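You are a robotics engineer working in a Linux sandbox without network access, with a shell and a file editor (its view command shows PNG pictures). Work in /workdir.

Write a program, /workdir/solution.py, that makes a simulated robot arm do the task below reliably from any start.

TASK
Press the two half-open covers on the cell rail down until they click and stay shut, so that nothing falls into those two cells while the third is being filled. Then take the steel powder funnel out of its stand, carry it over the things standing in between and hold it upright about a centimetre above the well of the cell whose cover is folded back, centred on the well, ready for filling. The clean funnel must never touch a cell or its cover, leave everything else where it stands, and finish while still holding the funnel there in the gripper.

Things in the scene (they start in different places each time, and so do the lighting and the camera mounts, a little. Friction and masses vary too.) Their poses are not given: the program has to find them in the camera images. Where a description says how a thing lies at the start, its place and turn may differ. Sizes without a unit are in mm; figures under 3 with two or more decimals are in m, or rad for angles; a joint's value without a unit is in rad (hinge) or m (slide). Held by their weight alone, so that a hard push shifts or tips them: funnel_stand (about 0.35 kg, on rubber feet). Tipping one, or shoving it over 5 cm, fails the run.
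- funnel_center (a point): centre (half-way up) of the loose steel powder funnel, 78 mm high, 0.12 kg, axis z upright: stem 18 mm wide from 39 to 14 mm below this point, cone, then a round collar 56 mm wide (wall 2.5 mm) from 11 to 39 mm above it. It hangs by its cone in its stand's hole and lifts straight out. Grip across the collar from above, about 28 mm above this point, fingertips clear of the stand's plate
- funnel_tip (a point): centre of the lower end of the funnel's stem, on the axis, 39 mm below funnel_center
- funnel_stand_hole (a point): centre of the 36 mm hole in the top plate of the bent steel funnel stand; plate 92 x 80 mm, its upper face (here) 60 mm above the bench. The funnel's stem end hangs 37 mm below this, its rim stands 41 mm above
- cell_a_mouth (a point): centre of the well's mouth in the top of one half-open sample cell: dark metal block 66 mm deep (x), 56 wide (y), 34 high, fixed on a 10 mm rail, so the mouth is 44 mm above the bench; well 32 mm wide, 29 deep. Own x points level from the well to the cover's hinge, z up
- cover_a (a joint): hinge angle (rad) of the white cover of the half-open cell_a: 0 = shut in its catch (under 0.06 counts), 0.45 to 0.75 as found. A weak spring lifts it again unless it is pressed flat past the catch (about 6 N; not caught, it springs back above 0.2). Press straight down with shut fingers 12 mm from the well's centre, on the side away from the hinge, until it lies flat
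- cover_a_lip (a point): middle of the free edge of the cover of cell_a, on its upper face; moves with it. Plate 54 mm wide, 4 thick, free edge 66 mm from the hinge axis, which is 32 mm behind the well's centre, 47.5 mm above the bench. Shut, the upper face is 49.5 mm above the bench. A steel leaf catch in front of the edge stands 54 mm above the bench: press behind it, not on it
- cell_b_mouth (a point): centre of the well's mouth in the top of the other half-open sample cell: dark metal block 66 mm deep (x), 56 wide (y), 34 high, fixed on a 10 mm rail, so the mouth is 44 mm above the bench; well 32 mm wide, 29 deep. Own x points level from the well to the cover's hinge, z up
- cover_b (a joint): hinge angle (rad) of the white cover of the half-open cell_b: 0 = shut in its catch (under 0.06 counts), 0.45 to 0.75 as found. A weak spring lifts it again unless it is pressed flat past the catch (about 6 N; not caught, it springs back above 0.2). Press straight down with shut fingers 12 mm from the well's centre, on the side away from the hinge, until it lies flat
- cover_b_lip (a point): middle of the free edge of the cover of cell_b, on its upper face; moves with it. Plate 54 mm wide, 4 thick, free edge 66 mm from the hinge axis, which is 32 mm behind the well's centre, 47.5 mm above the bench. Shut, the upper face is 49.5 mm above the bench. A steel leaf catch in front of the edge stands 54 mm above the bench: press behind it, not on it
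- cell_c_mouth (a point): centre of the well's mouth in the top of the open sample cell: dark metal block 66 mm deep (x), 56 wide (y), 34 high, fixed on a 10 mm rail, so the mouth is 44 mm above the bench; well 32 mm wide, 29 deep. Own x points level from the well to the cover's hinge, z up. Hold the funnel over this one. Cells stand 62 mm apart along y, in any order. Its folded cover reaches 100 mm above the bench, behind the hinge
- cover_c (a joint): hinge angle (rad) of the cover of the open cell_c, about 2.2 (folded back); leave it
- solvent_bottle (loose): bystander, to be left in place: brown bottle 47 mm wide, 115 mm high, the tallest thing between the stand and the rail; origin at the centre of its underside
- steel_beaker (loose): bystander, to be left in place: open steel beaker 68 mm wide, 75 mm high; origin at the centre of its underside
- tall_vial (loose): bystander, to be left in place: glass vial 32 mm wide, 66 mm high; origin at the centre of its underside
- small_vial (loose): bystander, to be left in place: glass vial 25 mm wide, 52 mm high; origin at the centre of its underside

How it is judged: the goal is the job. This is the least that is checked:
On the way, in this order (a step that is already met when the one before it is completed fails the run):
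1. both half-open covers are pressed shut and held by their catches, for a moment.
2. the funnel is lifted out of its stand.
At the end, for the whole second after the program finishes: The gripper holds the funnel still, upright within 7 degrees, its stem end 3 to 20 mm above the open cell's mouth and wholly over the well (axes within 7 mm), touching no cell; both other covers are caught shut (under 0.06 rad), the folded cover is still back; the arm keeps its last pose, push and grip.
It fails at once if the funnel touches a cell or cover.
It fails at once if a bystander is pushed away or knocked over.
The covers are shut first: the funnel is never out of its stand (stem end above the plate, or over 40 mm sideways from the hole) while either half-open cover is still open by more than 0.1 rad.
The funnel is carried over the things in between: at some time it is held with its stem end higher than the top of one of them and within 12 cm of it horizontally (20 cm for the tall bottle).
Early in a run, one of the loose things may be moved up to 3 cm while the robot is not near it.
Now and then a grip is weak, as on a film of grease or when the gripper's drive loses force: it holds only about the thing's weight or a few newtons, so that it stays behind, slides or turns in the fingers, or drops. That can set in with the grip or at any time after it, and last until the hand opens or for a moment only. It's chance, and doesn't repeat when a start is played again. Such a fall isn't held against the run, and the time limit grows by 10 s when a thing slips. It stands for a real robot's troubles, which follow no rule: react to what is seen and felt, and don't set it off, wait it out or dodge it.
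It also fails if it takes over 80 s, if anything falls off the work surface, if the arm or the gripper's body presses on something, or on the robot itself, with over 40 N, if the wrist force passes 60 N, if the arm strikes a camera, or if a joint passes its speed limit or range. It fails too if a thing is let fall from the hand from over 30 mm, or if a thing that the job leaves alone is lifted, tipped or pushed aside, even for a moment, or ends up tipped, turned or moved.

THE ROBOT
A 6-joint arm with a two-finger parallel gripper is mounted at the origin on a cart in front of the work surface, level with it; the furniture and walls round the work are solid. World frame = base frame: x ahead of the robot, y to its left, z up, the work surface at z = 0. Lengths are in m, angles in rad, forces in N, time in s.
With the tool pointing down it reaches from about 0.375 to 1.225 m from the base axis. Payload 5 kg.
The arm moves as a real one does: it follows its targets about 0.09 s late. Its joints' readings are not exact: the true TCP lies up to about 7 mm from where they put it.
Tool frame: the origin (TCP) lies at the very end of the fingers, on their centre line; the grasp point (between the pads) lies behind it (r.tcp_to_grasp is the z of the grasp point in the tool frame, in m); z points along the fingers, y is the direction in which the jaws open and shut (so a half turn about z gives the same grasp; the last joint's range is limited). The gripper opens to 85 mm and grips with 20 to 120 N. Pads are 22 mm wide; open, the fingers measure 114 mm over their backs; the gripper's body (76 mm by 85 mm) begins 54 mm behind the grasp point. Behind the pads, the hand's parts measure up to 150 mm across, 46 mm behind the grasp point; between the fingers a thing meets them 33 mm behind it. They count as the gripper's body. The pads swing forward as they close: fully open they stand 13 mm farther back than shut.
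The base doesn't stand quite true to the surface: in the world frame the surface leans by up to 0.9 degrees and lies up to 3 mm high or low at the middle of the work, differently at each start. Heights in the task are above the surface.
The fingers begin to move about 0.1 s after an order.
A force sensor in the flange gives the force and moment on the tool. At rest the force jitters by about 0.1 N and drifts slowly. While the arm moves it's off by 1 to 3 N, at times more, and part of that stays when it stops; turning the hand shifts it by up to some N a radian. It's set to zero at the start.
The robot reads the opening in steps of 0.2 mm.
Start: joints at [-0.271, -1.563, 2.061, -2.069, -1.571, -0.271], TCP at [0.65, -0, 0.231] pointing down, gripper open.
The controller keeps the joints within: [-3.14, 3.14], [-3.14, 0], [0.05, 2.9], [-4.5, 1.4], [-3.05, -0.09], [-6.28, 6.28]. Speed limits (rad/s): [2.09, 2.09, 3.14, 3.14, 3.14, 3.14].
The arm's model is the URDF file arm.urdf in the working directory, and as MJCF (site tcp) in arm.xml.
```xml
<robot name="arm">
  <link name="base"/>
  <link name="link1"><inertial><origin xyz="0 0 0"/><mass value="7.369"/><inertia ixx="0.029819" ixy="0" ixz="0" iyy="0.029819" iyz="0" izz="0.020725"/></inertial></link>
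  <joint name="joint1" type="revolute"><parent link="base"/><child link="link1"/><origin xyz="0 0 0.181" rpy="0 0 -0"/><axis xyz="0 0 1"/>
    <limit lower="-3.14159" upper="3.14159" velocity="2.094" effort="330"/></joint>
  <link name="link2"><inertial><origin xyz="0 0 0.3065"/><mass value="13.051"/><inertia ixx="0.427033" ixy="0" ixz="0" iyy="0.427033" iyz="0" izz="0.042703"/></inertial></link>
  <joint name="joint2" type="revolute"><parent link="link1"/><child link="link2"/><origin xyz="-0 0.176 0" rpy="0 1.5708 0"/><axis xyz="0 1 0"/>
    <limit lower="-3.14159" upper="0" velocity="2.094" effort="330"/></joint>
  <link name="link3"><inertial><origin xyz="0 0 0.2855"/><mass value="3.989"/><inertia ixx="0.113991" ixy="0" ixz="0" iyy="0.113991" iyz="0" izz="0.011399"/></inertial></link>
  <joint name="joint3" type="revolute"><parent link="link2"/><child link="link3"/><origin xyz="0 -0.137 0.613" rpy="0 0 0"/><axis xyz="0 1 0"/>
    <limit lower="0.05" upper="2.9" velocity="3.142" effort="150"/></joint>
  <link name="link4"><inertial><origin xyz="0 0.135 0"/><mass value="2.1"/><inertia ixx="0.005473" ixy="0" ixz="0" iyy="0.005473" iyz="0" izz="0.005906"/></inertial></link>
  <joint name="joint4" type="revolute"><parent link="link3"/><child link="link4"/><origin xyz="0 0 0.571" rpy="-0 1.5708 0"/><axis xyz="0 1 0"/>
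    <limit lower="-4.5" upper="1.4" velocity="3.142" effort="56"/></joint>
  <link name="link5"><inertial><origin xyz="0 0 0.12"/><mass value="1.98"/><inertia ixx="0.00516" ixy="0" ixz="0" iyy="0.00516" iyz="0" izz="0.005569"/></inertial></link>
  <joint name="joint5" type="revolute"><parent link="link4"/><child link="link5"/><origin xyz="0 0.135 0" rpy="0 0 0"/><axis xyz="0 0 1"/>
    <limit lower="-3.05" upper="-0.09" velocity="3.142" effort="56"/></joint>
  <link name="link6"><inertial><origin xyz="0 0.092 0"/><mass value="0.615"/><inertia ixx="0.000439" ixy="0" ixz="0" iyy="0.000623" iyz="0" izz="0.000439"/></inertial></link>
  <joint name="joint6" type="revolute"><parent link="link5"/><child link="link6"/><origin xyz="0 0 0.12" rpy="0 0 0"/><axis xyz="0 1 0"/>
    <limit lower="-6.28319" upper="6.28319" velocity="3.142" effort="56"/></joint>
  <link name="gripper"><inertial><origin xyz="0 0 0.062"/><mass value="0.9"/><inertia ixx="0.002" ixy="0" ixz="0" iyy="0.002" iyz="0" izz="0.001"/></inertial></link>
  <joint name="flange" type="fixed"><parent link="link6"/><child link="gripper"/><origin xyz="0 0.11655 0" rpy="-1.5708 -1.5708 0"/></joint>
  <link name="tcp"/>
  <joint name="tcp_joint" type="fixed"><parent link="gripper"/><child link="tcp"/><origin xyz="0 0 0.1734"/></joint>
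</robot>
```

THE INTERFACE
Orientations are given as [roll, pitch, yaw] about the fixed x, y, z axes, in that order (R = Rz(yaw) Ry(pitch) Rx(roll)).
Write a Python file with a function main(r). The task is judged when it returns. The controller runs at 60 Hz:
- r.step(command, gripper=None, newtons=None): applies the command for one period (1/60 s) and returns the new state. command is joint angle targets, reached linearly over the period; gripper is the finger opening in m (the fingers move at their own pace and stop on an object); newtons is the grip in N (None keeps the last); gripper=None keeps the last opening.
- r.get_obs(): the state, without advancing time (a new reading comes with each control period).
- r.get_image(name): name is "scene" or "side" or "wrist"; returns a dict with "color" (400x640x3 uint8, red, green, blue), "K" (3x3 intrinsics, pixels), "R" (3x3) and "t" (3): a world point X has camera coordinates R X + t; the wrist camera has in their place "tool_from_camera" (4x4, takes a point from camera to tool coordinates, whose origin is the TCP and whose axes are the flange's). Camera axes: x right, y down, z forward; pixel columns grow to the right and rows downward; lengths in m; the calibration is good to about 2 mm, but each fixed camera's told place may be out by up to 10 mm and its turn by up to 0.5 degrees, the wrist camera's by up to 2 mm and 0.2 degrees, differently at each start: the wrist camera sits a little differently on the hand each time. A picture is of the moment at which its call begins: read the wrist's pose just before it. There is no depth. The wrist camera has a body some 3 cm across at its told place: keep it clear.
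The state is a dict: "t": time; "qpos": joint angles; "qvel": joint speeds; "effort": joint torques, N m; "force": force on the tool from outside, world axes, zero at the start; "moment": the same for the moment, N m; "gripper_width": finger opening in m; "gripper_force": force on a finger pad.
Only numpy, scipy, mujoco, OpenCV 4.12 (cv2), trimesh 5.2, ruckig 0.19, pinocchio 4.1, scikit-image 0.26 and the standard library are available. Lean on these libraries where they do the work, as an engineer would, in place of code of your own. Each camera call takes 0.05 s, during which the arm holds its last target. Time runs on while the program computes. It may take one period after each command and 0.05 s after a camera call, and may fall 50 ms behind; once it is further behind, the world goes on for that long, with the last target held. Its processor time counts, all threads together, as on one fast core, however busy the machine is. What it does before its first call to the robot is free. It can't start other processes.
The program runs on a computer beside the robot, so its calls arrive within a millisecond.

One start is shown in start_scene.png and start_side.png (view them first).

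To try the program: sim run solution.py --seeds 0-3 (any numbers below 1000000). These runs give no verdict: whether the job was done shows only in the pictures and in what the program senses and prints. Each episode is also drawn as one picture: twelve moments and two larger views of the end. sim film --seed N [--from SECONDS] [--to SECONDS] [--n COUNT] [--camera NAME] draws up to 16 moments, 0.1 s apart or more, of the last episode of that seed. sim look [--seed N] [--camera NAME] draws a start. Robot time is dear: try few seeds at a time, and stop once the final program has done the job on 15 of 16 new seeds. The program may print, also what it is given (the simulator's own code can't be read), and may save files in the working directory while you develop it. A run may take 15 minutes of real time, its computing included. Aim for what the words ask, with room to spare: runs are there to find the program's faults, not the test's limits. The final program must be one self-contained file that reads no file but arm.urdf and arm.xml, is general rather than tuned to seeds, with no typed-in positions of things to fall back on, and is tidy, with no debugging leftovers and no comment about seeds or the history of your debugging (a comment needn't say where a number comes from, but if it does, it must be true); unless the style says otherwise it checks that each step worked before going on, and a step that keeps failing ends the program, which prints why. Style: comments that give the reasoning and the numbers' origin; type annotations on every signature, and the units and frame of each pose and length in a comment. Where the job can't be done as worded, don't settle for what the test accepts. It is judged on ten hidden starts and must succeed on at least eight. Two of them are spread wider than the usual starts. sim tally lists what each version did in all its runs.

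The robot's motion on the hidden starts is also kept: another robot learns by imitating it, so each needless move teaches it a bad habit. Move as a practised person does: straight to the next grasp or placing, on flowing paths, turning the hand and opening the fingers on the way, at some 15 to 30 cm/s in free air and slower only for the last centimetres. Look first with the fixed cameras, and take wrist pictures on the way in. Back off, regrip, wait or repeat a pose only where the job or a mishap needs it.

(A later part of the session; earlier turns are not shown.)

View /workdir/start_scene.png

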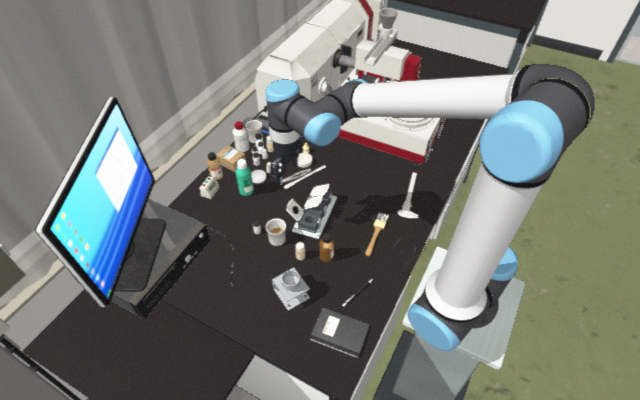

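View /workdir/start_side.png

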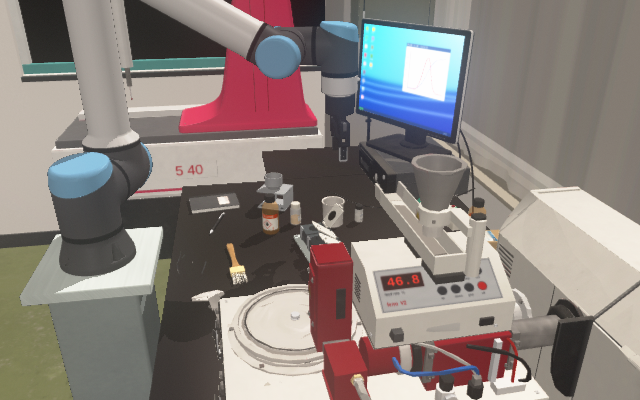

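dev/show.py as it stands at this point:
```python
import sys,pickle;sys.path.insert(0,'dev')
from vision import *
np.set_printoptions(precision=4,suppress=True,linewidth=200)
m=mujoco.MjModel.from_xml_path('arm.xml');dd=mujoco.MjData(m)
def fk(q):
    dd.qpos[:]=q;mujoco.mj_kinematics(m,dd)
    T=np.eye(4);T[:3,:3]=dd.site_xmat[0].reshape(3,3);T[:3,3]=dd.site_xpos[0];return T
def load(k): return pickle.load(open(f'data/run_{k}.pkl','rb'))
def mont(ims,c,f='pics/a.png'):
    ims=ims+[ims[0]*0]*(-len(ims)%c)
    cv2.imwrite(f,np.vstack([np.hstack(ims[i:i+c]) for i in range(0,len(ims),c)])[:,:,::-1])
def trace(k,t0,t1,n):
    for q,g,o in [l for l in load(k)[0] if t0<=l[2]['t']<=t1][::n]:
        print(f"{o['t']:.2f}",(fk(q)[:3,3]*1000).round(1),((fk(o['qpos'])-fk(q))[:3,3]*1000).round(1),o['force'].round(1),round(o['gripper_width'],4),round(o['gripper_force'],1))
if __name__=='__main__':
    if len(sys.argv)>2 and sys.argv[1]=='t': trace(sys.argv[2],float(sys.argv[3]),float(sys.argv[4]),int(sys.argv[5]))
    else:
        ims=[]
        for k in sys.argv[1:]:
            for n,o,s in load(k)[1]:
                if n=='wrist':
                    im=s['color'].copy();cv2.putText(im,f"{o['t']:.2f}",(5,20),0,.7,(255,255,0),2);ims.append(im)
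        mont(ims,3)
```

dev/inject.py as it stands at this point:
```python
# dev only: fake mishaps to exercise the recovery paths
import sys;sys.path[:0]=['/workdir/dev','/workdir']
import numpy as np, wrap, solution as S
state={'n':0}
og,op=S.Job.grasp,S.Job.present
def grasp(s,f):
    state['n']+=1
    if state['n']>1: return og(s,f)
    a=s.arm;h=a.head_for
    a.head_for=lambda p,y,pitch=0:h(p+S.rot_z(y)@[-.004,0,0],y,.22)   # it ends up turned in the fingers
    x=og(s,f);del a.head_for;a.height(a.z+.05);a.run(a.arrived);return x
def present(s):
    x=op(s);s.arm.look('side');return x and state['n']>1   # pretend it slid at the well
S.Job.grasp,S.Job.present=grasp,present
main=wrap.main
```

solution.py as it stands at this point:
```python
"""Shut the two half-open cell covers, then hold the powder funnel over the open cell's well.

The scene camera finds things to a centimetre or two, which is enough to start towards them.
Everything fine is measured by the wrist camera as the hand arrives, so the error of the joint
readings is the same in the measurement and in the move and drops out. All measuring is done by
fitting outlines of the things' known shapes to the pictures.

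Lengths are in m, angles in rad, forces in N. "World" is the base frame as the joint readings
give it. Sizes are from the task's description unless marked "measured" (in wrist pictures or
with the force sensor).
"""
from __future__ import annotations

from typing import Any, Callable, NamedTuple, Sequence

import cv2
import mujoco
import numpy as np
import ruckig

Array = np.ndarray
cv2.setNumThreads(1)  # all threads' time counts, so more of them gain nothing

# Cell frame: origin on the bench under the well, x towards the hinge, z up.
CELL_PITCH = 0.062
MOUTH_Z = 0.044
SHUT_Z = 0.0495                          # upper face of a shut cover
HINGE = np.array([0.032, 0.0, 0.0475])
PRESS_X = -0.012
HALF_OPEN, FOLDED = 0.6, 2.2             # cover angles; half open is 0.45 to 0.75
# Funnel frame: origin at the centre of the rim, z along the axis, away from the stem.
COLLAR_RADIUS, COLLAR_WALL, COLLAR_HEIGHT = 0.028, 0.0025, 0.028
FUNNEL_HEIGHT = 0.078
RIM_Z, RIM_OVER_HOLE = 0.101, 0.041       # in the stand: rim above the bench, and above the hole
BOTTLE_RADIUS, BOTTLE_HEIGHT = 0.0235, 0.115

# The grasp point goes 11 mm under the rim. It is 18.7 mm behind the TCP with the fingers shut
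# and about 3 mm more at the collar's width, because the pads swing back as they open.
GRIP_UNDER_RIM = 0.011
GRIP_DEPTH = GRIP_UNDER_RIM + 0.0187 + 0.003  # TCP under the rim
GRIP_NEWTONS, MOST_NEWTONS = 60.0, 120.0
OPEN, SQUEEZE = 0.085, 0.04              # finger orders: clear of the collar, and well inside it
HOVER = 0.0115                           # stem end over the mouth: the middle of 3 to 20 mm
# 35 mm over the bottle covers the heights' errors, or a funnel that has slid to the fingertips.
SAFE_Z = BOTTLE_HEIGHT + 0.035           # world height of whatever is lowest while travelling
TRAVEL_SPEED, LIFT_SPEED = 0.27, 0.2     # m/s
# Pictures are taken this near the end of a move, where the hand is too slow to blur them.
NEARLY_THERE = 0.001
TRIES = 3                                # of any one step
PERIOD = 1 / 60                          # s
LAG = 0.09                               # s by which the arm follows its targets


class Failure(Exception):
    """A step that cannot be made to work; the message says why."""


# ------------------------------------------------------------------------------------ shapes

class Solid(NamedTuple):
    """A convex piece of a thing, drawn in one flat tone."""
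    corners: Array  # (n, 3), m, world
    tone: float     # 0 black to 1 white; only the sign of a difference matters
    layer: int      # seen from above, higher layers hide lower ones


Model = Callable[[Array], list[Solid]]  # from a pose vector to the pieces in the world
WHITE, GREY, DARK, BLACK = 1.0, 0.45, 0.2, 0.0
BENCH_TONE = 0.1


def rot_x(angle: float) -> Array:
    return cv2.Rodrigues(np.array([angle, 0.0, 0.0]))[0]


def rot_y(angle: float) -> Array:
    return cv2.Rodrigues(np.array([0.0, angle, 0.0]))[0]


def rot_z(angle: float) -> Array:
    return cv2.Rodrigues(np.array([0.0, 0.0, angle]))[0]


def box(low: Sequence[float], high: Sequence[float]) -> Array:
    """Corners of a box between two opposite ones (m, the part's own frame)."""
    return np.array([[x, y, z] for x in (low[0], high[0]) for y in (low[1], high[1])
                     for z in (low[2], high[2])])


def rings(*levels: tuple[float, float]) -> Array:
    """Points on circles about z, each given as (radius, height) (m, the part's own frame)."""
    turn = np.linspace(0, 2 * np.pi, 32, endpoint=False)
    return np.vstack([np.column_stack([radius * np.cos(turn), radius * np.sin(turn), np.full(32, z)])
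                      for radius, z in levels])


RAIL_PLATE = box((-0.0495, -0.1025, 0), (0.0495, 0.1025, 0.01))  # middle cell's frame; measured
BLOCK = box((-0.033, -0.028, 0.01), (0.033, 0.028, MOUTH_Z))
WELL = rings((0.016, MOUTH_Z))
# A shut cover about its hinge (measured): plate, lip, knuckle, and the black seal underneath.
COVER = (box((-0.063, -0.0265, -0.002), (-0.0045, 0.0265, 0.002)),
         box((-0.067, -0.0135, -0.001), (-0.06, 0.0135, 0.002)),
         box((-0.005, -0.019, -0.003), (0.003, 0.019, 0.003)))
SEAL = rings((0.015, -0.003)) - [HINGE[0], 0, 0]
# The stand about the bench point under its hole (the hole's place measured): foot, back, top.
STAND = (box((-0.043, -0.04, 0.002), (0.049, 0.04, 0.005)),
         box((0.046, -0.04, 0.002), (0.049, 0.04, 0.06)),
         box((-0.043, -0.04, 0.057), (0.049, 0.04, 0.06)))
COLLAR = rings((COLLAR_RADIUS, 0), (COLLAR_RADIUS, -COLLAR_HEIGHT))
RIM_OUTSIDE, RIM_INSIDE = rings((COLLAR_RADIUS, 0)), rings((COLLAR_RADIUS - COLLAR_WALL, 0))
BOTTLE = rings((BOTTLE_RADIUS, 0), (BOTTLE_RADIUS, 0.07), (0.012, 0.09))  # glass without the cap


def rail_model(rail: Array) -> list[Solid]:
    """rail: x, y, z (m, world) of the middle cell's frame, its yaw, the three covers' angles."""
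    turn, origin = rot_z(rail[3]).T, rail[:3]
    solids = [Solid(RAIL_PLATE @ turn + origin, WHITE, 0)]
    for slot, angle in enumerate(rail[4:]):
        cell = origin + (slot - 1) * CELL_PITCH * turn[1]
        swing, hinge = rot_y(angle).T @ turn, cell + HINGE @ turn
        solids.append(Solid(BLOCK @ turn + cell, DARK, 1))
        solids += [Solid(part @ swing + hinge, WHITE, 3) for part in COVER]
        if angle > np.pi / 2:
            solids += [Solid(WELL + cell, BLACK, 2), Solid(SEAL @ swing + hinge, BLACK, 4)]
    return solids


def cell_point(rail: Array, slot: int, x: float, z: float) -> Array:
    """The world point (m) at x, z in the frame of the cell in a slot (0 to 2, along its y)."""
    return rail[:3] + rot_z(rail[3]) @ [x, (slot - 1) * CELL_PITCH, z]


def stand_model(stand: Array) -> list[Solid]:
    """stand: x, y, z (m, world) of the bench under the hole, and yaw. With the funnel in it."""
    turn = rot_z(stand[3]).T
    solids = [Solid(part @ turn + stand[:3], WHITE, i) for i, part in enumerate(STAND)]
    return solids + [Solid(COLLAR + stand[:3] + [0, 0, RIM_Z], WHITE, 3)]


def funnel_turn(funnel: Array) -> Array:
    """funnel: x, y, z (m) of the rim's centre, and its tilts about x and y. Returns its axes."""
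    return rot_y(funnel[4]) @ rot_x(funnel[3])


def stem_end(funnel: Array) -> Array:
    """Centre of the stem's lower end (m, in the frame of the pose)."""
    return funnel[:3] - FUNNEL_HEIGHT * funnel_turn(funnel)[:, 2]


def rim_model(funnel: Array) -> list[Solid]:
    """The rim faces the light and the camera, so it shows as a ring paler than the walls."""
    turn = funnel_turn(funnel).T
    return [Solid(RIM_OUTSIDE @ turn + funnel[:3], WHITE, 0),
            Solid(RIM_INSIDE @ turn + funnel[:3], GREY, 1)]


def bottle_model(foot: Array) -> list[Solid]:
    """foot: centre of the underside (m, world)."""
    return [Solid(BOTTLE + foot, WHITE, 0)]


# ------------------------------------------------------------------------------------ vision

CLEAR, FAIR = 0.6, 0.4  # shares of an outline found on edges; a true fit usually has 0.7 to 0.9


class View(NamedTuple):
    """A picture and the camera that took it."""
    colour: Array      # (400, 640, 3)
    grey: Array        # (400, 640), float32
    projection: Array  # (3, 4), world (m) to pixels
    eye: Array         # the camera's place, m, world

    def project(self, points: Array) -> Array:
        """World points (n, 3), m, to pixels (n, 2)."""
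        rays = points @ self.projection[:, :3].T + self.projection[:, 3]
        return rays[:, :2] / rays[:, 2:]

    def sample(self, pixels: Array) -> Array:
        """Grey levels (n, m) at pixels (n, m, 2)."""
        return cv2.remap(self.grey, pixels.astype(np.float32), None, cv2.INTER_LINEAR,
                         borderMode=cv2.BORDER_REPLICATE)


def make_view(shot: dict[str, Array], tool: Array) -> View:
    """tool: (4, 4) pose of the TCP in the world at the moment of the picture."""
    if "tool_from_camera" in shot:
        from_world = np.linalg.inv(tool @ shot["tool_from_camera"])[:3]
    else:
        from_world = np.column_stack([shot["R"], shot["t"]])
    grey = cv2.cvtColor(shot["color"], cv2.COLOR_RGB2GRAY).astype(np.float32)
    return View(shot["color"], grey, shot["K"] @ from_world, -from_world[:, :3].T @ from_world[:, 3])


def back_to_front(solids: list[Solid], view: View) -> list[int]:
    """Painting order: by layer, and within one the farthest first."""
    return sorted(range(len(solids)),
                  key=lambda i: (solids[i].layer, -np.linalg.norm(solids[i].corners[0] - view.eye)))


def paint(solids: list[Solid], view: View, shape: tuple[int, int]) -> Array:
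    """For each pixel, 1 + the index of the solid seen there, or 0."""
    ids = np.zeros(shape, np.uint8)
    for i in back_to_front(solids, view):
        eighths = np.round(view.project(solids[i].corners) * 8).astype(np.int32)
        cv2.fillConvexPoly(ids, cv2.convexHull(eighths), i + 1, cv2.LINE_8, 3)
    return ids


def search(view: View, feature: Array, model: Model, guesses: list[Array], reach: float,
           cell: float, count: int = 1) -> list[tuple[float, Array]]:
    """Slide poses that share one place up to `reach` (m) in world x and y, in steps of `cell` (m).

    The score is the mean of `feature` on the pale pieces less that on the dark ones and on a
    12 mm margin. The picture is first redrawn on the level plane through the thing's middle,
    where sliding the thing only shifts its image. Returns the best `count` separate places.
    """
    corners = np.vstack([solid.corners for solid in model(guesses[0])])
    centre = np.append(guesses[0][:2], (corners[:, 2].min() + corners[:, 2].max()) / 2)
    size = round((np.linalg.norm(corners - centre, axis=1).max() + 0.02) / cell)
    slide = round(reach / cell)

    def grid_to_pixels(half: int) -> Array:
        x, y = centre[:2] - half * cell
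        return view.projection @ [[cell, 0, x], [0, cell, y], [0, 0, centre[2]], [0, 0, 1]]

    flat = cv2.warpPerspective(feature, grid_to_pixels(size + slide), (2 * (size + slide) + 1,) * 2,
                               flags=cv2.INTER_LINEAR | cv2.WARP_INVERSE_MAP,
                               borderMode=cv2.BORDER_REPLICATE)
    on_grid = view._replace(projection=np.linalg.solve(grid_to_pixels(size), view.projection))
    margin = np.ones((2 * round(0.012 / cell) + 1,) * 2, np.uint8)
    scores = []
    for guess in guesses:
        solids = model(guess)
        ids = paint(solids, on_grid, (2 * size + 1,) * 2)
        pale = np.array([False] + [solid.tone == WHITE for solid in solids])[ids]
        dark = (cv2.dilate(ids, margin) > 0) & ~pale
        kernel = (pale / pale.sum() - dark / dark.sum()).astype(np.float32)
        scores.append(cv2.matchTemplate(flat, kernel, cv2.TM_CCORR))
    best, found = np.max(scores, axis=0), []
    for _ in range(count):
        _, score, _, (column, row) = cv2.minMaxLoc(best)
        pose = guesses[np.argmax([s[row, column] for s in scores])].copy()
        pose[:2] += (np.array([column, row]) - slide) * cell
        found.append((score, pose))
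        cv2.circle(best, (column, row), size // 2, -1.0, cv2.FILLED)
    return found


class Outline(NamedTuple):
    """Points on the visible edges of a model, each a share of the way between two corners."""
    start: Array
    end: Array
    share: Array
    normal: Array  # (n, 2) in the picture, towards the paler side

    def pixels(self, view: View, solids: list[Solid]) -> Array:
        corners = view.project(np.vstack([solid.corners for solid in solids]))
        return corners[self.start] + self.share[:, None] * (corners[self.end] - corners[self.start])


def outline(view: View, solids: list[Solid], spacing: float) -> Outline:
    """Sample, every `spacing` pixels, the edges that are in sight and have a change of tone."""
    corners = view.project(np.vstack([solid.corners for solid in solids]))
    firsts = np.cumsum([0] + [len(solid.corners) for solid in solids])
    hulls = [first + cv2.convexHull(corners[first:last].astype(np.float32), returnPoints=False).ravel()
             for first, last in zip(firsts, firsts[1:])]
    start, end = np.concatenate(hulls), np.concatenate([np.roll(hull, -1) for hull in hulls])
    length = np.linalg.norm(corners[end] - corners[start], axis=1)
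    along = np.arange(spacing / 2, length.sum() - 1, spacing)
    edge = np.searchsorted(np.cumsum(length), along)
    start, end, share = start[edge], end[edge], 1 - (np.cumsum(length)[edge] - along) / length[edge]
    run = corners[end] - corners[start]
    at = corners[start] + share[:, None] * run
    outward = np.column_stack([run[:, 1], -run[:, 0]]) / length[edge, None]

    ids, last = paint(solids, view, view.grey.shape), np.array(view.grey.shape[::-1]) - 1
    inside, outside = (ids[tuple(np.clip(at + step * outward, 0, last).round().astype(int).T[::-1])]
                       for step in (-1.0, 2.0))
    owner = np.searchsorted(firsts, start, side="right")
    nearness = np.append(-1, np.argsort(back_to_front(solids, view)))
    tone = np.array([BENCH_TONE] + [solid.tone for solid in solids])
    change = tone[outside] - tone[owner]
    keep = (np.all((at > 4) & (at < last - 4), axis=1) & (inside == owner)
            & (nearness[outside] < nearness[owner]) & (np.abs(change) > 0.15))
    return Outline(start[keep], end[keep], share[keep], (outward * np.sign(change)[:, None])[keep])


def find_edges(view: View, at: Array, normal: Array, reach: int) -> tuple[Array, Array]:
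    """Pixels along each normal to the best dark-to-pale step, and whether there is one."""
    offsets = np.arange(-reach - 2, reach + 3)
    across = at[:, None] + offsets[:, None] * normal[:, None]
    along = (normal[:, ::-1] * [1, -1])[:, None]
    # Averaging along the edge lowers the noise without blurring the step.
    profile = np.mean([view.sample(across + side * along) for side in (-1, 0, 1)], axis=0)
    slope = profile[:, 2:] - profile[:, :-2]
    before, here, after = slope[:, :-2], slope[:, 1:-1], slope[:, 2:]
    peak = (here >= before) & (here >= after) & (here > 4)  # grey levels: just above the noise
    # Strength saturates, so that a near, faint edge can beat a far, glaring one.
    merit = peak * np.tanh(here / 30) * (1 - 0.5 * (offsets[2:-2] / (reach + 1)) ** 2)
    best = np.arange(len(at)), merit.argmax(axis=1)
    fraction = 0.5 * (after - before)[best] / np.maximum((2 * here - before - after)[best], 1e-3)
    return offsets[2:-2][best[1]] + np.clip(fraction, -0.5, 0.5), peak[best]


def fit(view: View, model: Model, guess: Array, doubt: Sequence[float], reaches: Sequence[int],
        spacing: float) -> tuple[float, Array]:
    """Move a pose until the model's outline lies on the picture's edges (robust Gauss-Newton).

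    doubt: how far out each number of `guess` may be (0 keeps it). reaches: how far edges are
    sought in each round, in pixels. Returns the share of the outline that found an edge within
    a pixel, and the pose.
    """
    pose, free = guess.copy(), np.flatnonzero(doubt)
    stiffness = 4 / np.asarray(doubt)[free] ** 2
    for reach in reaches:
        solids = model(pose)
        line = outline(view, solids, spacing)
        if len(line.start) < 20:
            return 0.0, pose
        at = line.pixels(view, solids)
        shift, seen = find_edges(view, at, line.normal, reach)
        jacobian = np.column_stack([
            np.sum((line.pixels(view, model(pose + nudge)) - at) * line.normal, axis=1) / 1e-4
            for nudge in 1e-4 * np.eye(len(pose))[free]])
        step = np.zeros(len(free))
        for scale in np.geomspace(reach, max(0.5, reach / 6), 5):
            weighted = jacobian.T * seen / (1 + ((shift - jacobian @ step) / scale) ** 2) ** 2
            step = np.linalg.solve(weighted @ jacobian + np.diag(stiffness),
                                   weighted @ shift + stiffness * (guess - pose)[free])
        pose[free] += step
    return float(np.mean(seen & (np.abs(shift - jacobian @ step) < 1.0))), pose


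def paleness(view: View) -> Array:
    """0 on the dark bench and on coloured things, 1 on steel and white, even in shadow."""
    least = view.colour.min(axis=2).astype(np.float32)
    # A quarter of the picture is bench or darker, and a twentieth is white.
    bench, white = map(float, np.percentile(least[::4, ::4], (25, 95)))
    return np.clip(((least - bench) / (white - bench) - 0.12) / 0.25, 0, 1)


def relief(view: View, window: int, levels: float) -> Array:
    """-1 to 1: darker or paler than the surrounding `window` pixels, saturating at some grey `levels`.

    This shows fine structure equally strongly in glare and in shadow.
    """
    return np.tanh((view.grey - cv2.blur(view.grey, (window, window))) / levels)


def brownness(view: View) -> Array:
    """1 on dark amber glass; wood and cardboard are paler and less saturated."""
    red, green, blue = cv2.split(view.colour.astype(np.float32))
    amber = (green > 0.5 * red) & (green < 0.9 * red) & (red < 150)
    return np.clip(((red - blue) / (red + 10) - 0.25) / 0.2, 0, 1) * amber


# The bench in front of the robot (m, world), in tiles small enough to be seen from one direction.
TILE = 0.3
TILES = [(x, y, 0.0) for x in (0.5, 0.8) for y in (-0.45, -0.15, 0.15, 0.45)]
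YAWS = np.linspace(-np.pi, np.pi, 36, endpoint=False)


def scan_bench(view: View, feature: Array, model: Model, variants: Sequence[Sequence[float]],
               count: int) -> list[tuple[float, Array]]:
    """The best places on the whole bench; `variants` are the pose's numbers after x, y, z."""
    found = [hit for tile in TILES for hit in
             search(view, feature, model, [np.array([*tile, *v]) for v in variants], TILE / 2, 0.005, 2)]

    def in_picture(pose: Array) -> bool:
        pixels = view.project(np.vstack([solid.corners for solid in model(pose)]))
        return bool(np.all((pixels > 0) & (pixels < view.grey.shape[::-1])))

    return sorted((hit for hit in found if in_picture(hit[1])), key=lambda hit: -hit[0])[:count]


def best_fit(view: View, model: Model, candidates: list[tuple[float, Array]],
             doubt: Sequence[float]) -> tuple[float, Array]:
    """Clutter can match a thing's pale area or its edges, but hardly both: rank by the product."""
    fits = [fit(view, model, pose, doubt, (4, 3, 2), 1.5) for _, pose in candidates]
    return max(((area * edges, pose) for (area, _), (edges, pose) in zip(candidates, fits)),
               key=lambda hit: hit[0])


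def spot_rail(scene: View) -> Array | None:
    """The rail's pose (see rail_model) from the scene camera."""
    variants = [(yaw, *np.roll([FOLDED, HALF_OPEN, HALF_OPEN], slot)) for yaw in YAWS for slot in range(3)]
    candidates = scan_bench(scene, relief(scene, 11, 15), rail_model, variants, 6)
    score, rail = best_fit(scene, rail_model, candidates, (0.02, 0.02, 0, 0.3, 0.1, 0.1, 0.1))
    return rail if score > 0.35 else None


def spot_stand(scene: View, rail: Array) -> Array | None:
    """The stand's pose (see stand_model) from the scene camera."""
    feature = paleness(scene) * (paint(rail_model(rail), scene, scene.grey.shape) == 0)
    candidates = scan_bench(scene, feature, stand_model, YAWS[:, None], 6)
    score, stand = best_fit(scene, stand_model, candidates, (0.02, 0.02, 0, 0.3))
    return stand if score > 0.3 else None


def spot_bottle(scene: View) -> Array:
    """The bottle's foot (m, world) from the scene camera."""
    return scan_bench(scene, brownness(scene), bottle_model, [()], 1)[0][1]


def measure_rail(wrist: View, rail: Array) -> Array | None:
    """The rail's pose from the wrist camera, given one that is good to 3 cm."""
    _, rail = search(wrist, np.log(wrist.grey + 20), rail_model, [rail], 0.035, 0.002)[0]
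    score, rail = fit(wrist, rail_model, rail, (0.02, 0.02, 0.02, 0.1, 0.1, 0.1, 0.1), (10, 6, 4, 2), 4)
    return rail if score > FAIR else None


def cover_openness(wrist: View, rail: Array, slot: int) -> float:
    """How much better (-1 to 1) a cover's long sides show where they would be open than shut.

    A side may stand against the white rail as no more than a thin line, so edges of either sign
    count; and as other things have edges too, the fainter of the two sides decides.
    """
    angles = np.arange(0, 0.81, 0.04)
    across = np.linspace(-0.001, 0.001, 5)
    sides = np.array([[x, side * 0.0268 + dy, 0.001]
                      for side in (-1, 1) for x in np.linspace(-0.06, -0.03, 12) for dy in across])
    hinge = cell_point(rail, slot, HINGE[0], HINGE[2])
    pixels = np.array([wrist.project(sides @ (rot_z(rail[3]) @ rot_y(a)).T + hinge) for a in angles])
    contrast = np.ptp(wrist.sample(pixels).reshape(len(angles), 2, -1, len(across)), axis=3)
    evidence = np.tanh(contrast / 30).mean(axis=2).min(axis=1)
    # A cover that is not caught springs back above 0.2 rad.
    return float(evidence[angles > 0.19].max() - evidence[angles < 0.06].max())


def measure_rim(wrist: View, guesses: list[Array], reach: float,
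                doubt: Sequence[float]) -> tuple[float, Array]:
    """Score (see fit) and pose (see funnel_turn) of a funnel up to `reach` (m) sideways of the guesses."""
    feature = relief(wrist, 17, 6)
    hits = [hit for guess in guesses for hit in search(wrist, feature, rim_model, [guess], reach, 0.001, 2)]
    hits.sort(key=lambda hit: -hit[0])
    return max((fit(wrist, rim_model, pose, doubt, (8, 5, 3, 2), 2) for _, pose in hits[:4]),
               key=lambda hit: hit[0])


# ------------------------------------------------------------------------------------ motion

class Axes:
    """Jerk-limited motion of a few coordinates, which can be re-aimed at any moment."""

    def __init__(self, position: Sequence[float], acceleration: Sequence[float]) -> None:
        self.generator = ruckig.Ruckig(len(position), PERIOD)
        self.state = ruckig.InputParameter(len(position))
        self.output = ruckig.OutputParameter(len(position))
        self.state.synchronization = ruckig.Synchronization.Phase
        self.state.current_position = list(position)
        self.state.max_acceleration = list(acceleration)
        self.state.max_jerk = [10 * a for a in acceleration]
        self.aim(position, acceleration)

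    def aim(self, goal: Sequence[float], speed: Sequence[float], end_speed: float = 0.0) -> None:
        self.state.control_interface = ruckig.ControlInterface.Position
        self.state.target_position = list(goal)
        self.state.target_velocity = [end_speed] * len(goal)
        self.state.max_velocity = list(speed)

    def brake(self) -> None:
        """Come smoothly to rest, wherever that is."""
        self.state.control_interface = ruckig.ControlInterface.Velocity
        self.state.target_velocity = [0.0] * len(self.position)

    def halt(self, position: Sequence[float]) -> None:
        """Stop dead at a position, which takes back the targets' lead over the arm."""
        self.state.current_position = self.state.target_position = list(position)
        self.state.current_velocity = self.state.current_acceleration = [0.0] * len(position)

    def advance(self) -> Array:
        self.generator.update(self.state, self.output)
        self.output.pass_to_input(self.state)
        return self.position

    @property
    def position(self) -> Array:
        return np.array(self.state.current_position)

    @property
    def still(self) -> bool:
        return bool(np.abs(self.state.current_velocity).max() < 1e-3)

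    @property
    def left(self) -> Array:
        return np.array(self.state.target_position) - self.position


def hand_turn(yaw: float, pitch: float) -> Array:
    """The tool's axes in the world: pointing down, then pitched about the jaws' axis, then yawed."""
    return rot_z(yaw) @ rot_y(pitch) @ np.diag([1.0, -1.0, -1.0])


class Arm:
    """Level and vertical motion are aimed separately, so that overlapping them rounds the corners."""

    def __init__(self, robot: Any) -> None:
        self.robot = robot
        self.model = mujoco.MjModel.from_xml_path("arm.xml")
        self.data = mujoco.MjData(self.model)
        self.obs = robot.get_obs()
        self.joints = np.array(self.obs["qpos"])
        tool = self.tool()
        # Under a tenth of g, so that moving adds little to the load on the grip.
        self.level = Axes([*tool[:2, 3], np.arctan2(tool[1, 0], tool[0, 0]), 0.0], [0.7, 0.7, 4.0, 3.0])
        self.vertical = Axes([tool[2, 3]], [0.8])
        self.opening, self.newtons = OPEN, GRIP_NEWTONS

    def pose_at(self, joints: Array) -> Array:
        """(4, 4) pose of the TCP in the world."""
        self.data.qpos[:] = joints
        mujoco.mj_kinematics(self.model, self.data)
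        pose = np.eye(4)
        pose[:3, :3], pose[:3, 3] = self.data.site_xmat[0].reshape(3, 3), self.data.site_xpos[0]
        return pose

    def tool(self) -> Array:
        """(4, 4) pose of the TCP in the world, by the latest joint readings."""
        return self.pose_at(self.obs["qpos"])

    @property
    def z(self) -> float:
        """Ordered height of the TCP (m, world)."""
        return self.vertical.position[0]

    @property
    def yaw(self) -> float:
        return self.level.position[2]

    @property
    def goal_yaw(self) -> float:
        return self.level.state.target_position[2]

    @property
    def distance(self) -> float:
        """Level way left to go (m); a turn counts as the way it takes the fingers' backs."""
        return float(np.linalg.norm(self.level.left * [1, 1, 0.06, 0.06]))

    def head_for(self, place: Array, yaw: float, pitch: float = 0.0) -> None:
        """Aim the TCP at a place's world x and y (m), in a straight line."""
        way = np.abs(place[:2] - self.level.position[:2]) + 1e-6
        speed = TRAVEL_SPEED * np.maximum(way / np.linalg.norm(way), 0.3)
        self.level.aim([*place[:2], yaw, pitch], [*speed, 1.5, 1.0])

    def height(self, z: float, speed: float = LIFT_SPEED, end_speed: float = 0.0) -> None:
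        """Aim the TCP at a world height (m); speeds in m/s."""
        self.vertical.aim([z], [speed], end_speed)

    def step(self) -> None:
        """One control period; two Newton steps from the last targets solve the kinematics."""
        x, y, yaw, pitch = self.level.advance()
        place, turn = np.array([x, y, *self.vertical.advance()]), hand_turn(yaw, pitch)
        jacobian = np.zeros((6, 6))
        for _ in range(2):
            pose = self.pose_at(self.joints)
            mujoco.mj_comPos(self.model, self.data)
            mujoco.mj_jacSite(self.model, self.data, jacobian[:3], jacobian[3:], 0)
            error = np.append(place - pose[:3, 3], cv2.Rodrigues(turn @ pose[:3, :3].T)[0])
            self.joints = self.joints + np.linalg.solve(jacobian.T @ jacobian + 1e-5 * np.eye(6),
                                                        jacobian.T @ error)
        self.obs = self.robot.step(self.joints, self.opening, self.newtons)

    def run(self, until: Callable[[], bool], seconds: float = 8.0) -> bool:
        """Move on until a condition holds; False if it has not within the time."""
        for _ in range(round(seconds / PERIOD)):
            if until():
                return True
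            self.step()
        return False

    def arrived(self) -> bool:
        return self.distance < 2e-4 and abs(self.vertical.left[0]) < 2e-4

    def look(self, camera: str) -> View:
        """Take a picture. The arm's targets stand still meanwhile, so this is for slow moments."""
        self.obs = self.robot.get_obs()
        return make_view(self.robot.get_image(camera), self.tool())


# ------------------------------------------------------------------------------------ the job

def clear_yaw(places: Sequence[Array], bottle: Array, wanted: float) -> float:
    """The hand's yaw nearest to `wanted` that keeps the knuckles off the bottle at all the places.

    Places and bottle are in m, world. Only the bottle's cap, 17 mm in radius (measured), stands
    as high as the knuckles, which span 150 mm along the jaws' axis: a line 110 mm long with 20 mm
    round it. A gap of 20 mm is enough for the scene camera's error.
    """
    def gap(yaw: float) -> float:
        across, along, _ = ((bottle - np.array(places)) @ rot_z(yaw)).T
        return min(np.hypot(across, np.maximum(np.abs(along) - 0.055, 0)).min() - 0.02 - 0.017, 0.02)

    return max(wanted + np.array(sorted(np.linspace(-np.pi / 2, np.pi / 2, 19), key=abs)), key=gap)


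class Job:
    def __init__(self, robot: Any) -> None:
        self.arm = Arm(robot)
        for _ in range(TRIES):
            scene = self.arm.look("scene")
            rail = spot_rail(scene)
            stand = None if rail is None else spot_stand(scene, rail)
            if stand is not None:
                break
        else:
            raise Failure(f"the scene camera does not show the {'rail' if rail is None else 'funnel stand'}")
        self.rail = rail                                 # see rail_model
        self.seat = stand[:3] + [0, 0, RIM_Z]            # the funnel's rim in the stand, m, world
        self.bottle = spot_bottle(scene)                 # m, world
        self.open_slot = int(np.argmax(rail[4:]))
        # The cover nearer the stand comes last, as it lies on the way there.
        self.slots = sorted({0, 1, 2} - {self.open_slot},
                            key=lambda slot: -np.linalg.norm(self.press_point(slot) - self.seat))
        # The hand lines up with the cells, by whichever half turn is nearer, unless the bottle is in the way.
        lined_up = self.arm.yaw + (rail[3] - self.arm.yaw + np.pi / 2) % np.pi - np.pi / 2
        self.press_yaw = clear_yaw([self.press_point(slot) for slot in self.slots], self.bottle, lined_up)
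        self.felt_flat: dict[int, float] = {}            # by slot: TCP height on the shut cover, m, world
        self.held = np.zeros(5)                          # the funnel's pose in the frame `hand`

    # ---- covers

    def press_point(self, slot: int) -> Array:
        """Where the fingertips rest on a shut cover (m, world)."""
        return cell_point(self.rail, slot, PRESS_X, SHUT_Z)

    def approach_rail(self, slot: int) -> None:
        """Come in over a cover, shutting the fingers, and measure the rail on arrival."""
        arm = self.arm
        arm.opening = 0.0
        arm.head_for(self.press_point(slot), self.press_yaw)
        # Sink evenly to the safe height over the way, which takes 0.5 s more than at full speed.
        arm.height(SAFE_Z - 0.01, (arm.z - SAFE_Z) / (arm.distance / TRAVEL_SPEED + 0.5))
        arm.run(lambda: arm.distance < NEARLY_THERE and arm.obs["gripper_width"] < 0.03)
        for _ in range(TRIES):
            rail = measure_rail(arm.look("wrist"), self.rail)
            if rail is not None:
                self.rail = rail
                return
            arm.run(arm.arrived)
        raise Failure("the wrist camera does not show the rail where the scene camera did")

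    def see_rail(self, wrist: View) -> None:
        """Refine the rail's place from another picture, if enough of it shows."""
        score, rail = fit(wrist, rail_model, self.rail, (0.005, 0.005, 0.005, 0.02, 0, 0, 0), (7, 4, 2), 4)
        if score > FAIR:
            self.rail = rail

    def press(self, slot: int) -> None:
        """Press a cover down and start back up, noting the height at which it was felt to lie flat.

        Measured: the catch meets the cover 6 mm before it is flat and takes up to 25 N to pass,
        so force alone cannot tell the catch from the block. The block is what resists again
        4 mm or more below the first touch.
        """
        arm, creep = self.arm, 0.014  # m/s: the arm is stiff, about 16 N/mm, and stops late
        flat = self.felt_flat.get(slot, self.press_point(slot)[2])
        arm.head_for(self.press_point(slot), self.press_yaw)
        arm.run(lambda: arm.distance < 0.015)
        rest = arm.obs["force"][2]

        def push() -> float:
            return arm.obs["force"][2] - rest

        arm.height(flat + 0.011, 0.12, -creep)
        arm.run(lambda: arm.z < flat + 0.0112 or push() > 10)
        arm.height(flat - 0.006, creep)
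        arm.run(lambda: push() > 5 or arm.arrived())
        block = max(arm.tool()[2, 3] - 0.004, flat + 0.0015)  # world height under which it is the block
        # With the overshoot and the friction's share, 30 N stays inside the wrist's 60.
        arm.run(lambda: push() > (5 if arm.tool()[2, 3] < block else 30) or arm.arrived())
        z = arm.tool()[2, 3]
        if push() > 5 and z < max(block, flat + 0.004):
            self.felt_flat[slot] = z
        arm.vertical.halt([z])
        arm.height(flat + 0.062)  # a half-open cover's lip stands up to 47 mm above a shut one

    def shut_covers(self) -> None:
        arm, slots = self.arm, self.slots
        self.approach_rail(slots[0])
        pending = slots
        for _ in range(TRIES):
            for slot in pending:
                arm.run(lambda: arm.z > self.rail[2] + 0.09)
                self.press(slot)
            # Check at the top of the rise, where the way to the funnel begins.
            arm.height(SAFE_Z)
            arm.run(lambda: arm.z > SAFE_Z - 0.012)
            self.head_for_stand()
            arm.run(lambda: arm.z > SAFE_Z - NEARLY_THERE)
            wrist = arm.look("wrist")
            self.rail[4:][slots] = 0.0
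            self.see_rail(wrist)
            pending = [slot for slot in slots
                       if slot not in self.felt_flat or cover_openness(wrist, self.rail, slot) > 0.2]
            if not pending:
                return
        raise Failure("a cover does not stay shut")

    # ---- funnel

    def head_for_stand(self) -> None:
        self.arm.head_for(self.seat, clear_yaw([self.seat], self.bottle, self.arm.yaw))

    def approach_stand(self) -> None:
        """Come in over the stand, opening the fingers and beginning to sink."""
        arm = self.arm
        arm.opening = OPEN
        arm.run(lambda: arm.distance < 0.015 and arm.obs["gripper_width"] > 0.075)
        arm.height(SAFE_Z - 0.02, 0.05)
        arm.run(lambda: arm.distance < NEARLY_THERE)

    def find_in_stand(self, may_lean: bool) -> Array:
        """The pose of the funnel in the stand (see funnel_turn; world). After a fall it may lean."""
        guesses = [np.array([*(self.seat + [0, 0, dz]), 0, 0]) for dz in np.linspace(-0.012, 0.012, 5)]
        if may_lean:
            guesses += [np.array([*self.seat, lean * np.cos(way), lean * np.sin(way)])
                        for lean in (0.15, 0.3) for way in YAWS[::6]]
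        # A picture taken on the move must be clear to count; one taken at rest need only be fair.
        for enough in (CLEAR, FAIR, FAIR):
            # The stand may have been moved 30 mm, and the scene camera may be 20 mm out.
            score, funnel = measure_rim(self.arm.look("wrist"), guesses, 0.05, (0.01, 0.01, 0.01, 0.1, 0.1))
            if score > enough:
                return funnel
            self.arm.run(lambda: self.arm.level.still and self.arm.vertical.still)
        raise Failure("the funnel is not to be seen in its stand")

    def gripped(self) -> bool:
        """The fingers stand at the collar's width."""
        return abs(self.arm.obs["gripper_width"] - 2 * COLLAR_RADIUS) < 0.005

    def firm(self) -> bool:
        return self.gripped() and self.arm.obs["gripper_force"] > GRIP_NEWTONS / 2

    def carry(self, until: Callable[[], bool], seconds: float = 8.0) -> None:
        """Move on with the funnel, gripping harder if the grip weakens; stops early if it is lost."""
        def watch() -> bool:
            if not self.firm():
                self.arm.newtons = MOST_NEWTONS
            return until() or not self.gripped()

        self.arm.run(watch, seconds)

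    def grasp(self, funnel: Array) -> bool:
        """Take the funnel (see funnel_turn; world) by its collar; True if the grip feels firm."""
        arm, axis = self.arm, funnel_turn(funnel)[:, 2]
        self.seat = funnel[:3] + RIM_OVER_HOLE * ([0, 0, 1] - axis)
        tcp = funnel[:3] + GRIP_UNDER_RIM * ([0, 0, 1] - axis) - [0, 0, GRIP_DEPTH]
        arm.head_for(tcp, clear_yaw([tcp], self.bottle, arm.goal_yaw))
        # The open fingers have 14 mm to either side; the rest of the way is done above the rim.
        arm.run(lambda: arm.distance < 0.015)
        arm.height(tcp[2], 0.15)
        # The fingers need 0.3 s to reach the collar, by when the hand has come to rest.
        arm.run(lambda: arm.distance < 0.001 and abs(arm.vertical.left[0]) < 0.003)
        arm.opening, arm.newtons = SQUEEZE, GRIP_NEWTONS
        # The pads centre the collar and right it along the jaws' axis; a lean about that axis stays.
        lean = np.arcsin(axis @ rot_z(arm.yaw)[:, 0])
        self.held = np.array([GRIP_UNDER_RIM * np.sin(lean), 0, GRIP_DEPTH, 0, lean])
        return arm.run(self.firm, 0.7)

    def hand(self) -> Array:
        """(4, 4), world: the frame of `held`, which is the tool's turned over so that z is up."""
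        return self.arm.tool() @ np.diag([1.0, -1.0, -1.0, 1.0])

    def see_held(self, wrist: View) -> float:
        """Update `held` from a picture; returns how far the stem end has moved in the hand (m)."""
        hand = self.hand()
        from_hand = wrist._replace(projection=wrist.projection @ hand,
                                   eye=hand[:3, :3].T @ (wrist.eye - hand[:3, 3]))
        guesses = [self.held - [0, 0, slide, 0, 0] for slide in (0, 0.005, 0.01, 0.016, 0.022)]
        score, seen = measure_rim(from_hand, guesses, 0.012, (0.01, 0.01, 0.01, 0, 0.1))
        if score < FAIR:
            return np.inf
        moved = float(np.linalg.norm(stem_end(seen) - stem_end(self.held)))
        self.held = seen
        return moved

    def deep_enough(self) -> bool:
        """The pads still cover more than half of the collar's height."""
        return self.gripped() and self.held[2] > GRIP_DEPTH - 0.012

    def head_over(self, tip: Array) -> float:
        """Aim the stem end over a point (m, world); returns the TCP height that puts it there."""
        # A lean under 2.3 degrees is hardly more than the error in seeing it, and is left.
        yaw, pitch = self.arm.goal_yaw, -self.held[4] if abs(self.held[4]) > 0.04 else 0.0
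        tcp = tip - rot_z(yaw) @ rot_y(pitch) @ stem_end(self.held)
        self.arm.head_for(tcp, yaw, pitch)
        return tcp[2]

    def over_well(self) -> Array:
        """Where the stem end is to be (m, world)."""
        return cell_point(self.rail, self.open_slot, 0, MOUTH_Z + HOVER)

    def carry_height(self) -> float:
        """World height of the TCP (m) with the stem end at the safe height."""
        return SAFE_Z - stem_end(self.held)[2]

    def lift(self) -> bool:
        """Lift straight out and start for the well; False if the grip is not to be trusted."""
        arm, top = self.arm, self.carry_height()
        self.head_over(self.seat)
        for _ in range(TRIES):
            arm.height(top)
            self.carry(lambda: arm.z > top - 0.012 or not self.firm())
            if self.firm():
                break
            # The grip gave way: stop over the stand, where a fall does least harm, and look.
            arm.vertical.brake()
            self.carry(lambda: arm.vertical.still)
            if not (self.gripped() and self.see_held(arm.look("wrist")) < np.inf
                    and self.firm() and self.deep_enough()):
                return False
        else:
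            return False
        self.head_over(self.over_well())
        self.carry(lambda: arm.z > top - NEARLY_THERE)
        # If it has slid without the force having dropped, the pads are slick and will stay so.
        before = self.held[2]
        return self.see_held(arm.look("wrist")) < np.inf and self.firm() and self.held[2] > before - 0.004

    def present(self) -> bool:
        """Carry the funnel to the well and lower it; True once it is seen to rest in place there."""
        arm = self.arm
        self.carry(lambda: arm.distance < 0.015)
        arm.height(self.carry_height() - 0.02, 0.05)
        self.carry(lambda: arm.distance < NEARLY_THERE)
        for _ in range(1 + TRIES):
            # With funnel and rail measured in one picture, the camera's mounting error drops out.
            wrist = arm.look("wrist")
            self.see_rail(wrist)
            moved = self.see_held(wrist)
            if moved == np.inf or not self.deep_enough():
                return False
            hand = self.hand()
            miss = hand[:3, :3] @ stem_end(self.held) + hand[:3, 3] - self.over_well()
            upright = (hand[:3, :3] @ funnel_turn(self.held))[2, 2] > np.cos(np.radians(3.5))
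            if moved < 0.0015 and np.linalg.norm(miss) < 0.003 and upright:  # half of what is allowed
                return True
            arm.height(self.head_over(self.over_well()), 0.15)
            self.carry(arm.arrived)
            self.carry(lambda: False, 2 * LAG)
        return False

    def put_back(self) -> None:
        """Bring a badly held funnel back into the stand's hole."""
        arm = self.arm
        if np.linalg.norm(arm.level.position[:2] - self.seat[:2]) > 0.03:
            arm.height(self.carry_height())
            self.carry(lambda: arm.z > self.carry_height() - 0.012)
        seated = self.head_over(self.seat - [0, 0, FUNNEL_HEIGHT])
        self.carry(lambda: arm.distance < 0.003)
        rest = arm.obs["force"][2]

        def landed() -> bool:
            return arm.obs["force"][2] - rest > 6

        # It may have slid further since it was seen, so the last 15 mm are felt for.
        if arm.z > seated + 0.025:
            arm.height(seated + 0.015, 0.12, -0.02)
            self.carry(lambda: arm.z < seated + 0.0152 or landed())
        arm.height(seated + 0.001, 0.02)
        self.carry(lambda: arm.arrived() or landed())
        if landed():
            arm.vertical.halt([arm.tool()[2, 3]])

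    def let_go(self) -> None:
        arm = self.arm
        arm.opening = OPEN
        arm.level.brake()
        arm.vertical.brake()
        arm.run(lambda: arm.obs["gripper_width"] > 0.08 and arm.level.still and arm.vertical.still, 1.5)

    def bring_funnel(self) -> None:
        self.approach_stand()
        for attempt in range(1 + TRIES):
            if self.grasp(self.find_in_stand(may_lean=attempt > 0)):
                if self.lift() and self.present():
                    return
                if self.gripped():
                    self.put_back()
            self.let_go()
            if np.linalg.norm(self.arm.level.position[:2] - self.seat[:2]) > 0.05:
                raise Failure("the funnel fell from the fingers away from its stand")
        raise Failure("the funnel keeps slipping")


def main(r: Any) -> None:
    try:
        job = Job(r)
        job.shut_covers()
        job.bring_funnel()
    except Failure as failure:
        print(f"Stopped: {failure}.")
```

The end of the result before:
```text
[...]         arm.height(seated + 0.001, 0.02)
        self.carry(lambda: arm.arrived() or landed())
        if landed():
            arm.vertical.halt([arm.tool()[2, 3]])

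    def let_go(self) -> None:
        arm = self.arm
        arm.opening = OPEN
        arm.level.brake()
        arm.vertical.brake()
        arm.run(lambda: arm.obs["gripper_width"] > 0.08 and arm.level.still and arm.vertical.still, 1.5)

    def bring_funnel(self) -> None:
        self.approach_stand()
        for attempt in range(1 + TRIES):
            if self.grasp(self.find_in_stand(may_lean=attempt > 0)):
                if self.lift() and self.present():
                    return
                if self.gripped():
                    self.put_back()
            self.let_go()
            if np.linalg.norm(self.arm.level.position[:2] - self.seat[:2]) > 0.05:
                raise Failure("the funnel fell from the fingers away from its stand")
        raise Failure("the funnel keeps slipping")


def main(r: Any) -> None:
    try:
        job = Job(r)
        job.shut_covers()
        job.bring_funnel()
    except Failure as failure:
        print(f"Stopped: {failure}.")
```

```bash
cd /workdir; python - <<'E'
s=open('solution.py').read()
def rep(a,b):
    global s
    assert s.count(a)==1,(a,s.count(a)); s=s.replace(a,b)
rep('''        block = max(arm.tool()[2, 3] - 0.004, flat + 0.0015)  # world height under which it is the block
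        # With the overshoot and the friction's share, 30 N stays inside the wrist's 60.
        arm.run(lambda: push() > (5 if arm.tool()[2, 3] < block else 30) or arm.arrived())
        z = arm.tool()[2, 3]
        if push() > 5 and z < max(block, flat + 0.004):
''','''        # World height under which resistance is the block's. Pressed again, there may be no catch to pass.
        block = flat + 0.0015 if slot in self.felt_flat else arm.tool()[2, 3] - 0.004
        # With the overshoot and the friction's share, 36 N stays inside the wrist's 60.
        arm.run(lambda: push() > (5 if arm.tool()[2, 3] < block else 36) or arm.arrived())
        z = arm.tool()[2, 3]
        if push() > 5 and z < max(block, flat + 0.002):
''')
rep('''        flat = self.felt_flat.get(slot, self.press_point(slot)[2])
''','''        flat = self.felt_flat.get(slot, self.press_point(slot)[2])  # m, world
''')
rep('''        arm.height(flat + 0.011, 0.12, -creep)
''','''        # Only the weak spring resists down to the catch; 5 mm more allow for the error in height.
        arm.height(flat + 0.011, 0.12, -creep)
''')
rep('''        arm.run(lambda: push() > 5 or arm.arrived())
''','''        arm.run(lambda: push() > 5 or arm.arrived())  # the sensor is up to 3 N out on the move
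''')
rep('''            for slot in pending:
                arm.run(lambda: arm.z > self.rail[2] + 0.09)
''','''            for slot in pending:
                # Starting across at 90 mm, the fingertips are over the next lip before they reach it.
                arm.run(lambda: arm.z > self.rail[2] + 0.09)
''')
rep('''            pending = [slot for slot in slots
''','''            # Measured: half-open covers score 0.3 or more, shut ones under 0.1.
            pending = [slot for slot in slots
''')
rep('''collar's width."""
        return abs(self.arm.obs["gripper_width"] - 2 * COLLAR_RADIUS) < 0.005''','''collar's width; the reading falls by up to 4 mm in a hard grip."""
        return abs(self.arm.obs["gripper_width"] - 2 * COLLAR_RADIUS) < 0.006''')
rep("return rail if score > 0.35 else None","return rail if score > 0.5 else None  # measured: the rail scores over 0.8, clutter under 0.5")
rep("return stand if score > 0.3 else None","return stand if score > 0.35 else None  # measured: the stand scores over 0.55, clutter under 0.35")
rep("about 3 mm more","about 4 mm more");rep("0.0187 + 0.003","0.0187 + 0.004")
rep("# glass without the cap","# the glass, roughly")
rep("PRESS_X = -0.012\n","PRESS_X = -0.012                         # where a cover is pressed\n")
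rep("RIM_Z, RIM_OVER_HOLE = 0.101, 0.041       #","RIM_Z, RIM_OVER_HOLE = 0.101, 0.041      #")
rep('''class Job:
''','''class Job:
    """The steps of the job, and what has been seen and felt so far."""

''')
rep('''    def shut_covers(self) -> None:
''','''    def shut_covers(self) -> None:
        """Press both covers, see that they stay shut, and start for the funnel."""
''')
rep('''    def bring_funnel(self) -> None:
''','''    def bring_funnel(self) -> None:
        """Take the funnel to the well, starting afresh from the stand after a bad grip."""
''')
rep('''    def let_go(self) -> None:
''','''    def let_go(self) -> None:
        """Open the fingers and come to rest."""
''')
rep('''    def firm(self) -> bool:
''','''    def firm(self) -> bool:
        """Gripped, and with no great loss of the drive's force."""
''')
rep("If it has slid without the force having dropped, the pads are slick and will stay so.","If it has slid over 4 mm with no drop in force, the pads are slick and may stay so.")
rep('''            if moved < 0.0015 and np.linalg.norm(miss) < 0.003 and upright:  # half of what is allowed
''','''            # Half of the 7 degrees and 7 mm allowed, and no sliding since the picture before.
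            if upright and np.linalg.norm(miss) < 0.0035 and moved < 0.0015:
''')
rep('''        guesses = [np.array([*(self.seat''','''        # Bench and joint readings together can put its height about 12 mm out.
        guesses = [np.array([*(self.seat''')
rep('''            if np.linalg.norm(self.arm.level.position[:2] - self.seat[:2]) > 0.05:
''','''            # Lost right over the stand, it falls back into the hole and can be taken again.
            if np.linalg.norm(self.arm.level.position[:2] - self.seat[:2]) > 0.05:
''')
rep('''    """Jerk-limited motion of a few coordinates, which can be re-aimed at any moment."""''','''    """Jerk-limited motion of a few world coordinates (m or rad), which can be re-aimed at any moment."""''')
rep('''        # Under a tenth of g, so''','''        # Level: x, y, yaw, pitch. Accelerations are under a tenth of g, so''')
rep("so that moving adds little to the load on the grip.","adding little to the grip's load.")
open('solution.py','w').write(s)
E
grep -n "tenth of g" solution.py; awk 'length>115' solution.py
cat > dev/inject.py <<'E'
# dev only: fake a lasting force drop in the first lift and a brief one in the second
import sys;sys.path[:0]=['/workdir/dev','/workdir']
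import numpy as np, wrap, rec, solution as S
st={'n':0,'k':0}
os_=rec.Rec.step;og=rec.Rec.get_obs
def fake(o):
    if (st['n']==1 and st['k']>45) or (st['n']==2 and 45<st['k']<52): o=dict(o,gripper_force=min(6.,o['gripper_force']))
    return o
def step(s,q,g=None,n=None):
    if g==S.SQUEEZE:
        st['n']+=st['k']==0;st['k']+=1
    else: st['k']=0
    return fake(os_(s,q,g,n))
rec.Rec.step=step;rec.Rec.get_obs=lambda s:fake(og(s))
main=wrap.main
E
sim run dev/inject.py --seeds 20
cat > dev/t16.py <<'E'
import sys,glob;sys.path.insert(0,'.')
import solution as S, numpy as np
from show import load,fk
for fn in sorted(glob.glob('data/run_215*')):
    sh=load(fn[9:-4])[1];V=[S.make_view(s,fk(o['qpos'])) for n,o,s in sh]
    q=S.measure_rail(V[1],S.spot_rail(V[0]));q[4:][q[4:]<1.5]=0.04
    print(S.fit(V[-2],S.rail_model,q,(.005,.005,.005,.02,.2,.2,.2),(5,3,2,2),2)[1][4:].round(3))
E
python dev/t16.py
```

```text
505:        # Level: x, y, yaw, pitch. Accelerations are under a tenth of g, adding little to the grip's load.
seed 20: ran (13.16 s, 0.51 s of it while the program computed)
  peaks (forces smoothed over 0.04 s; joint_speed as a share of its limit): {'wrist_N': 15.36, 'joint_speed': 0.25}
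  printed:
    3.67 press  {1: -1.3}
    6.17 press  {1: -1.3, 2: -1.8}
    openness -0.43; openness -0.06; 8.03 find_in_stand [ 0.4389  0.1596  0.0994 -0.0035 -0.0109] 
    9.82 lift False [ 0.0009 -0.0008  0.0324  0.      0.0067]
    11.39 put_back  
    11.71 let_go  
    Stopped: the funnel is not to be seen in its stand.
    saved 215553303
seed 20 drawn, picture: /workdir/pics/film_40_20.png
1 run
[ 2.196 -0.02  -0.026]
[-0.025  2.161 -0.019]
[-0.038  2.171 -0.022]
[-0.004  2.193 -0.024]
[ 0.015 -0.001  2.225]
[ 2.161 -0.031  0.001]
[ 0.011 -0.005  2.211]
[0.084 2.22  0.076]
[2.167 0.04  0.04 ]
```

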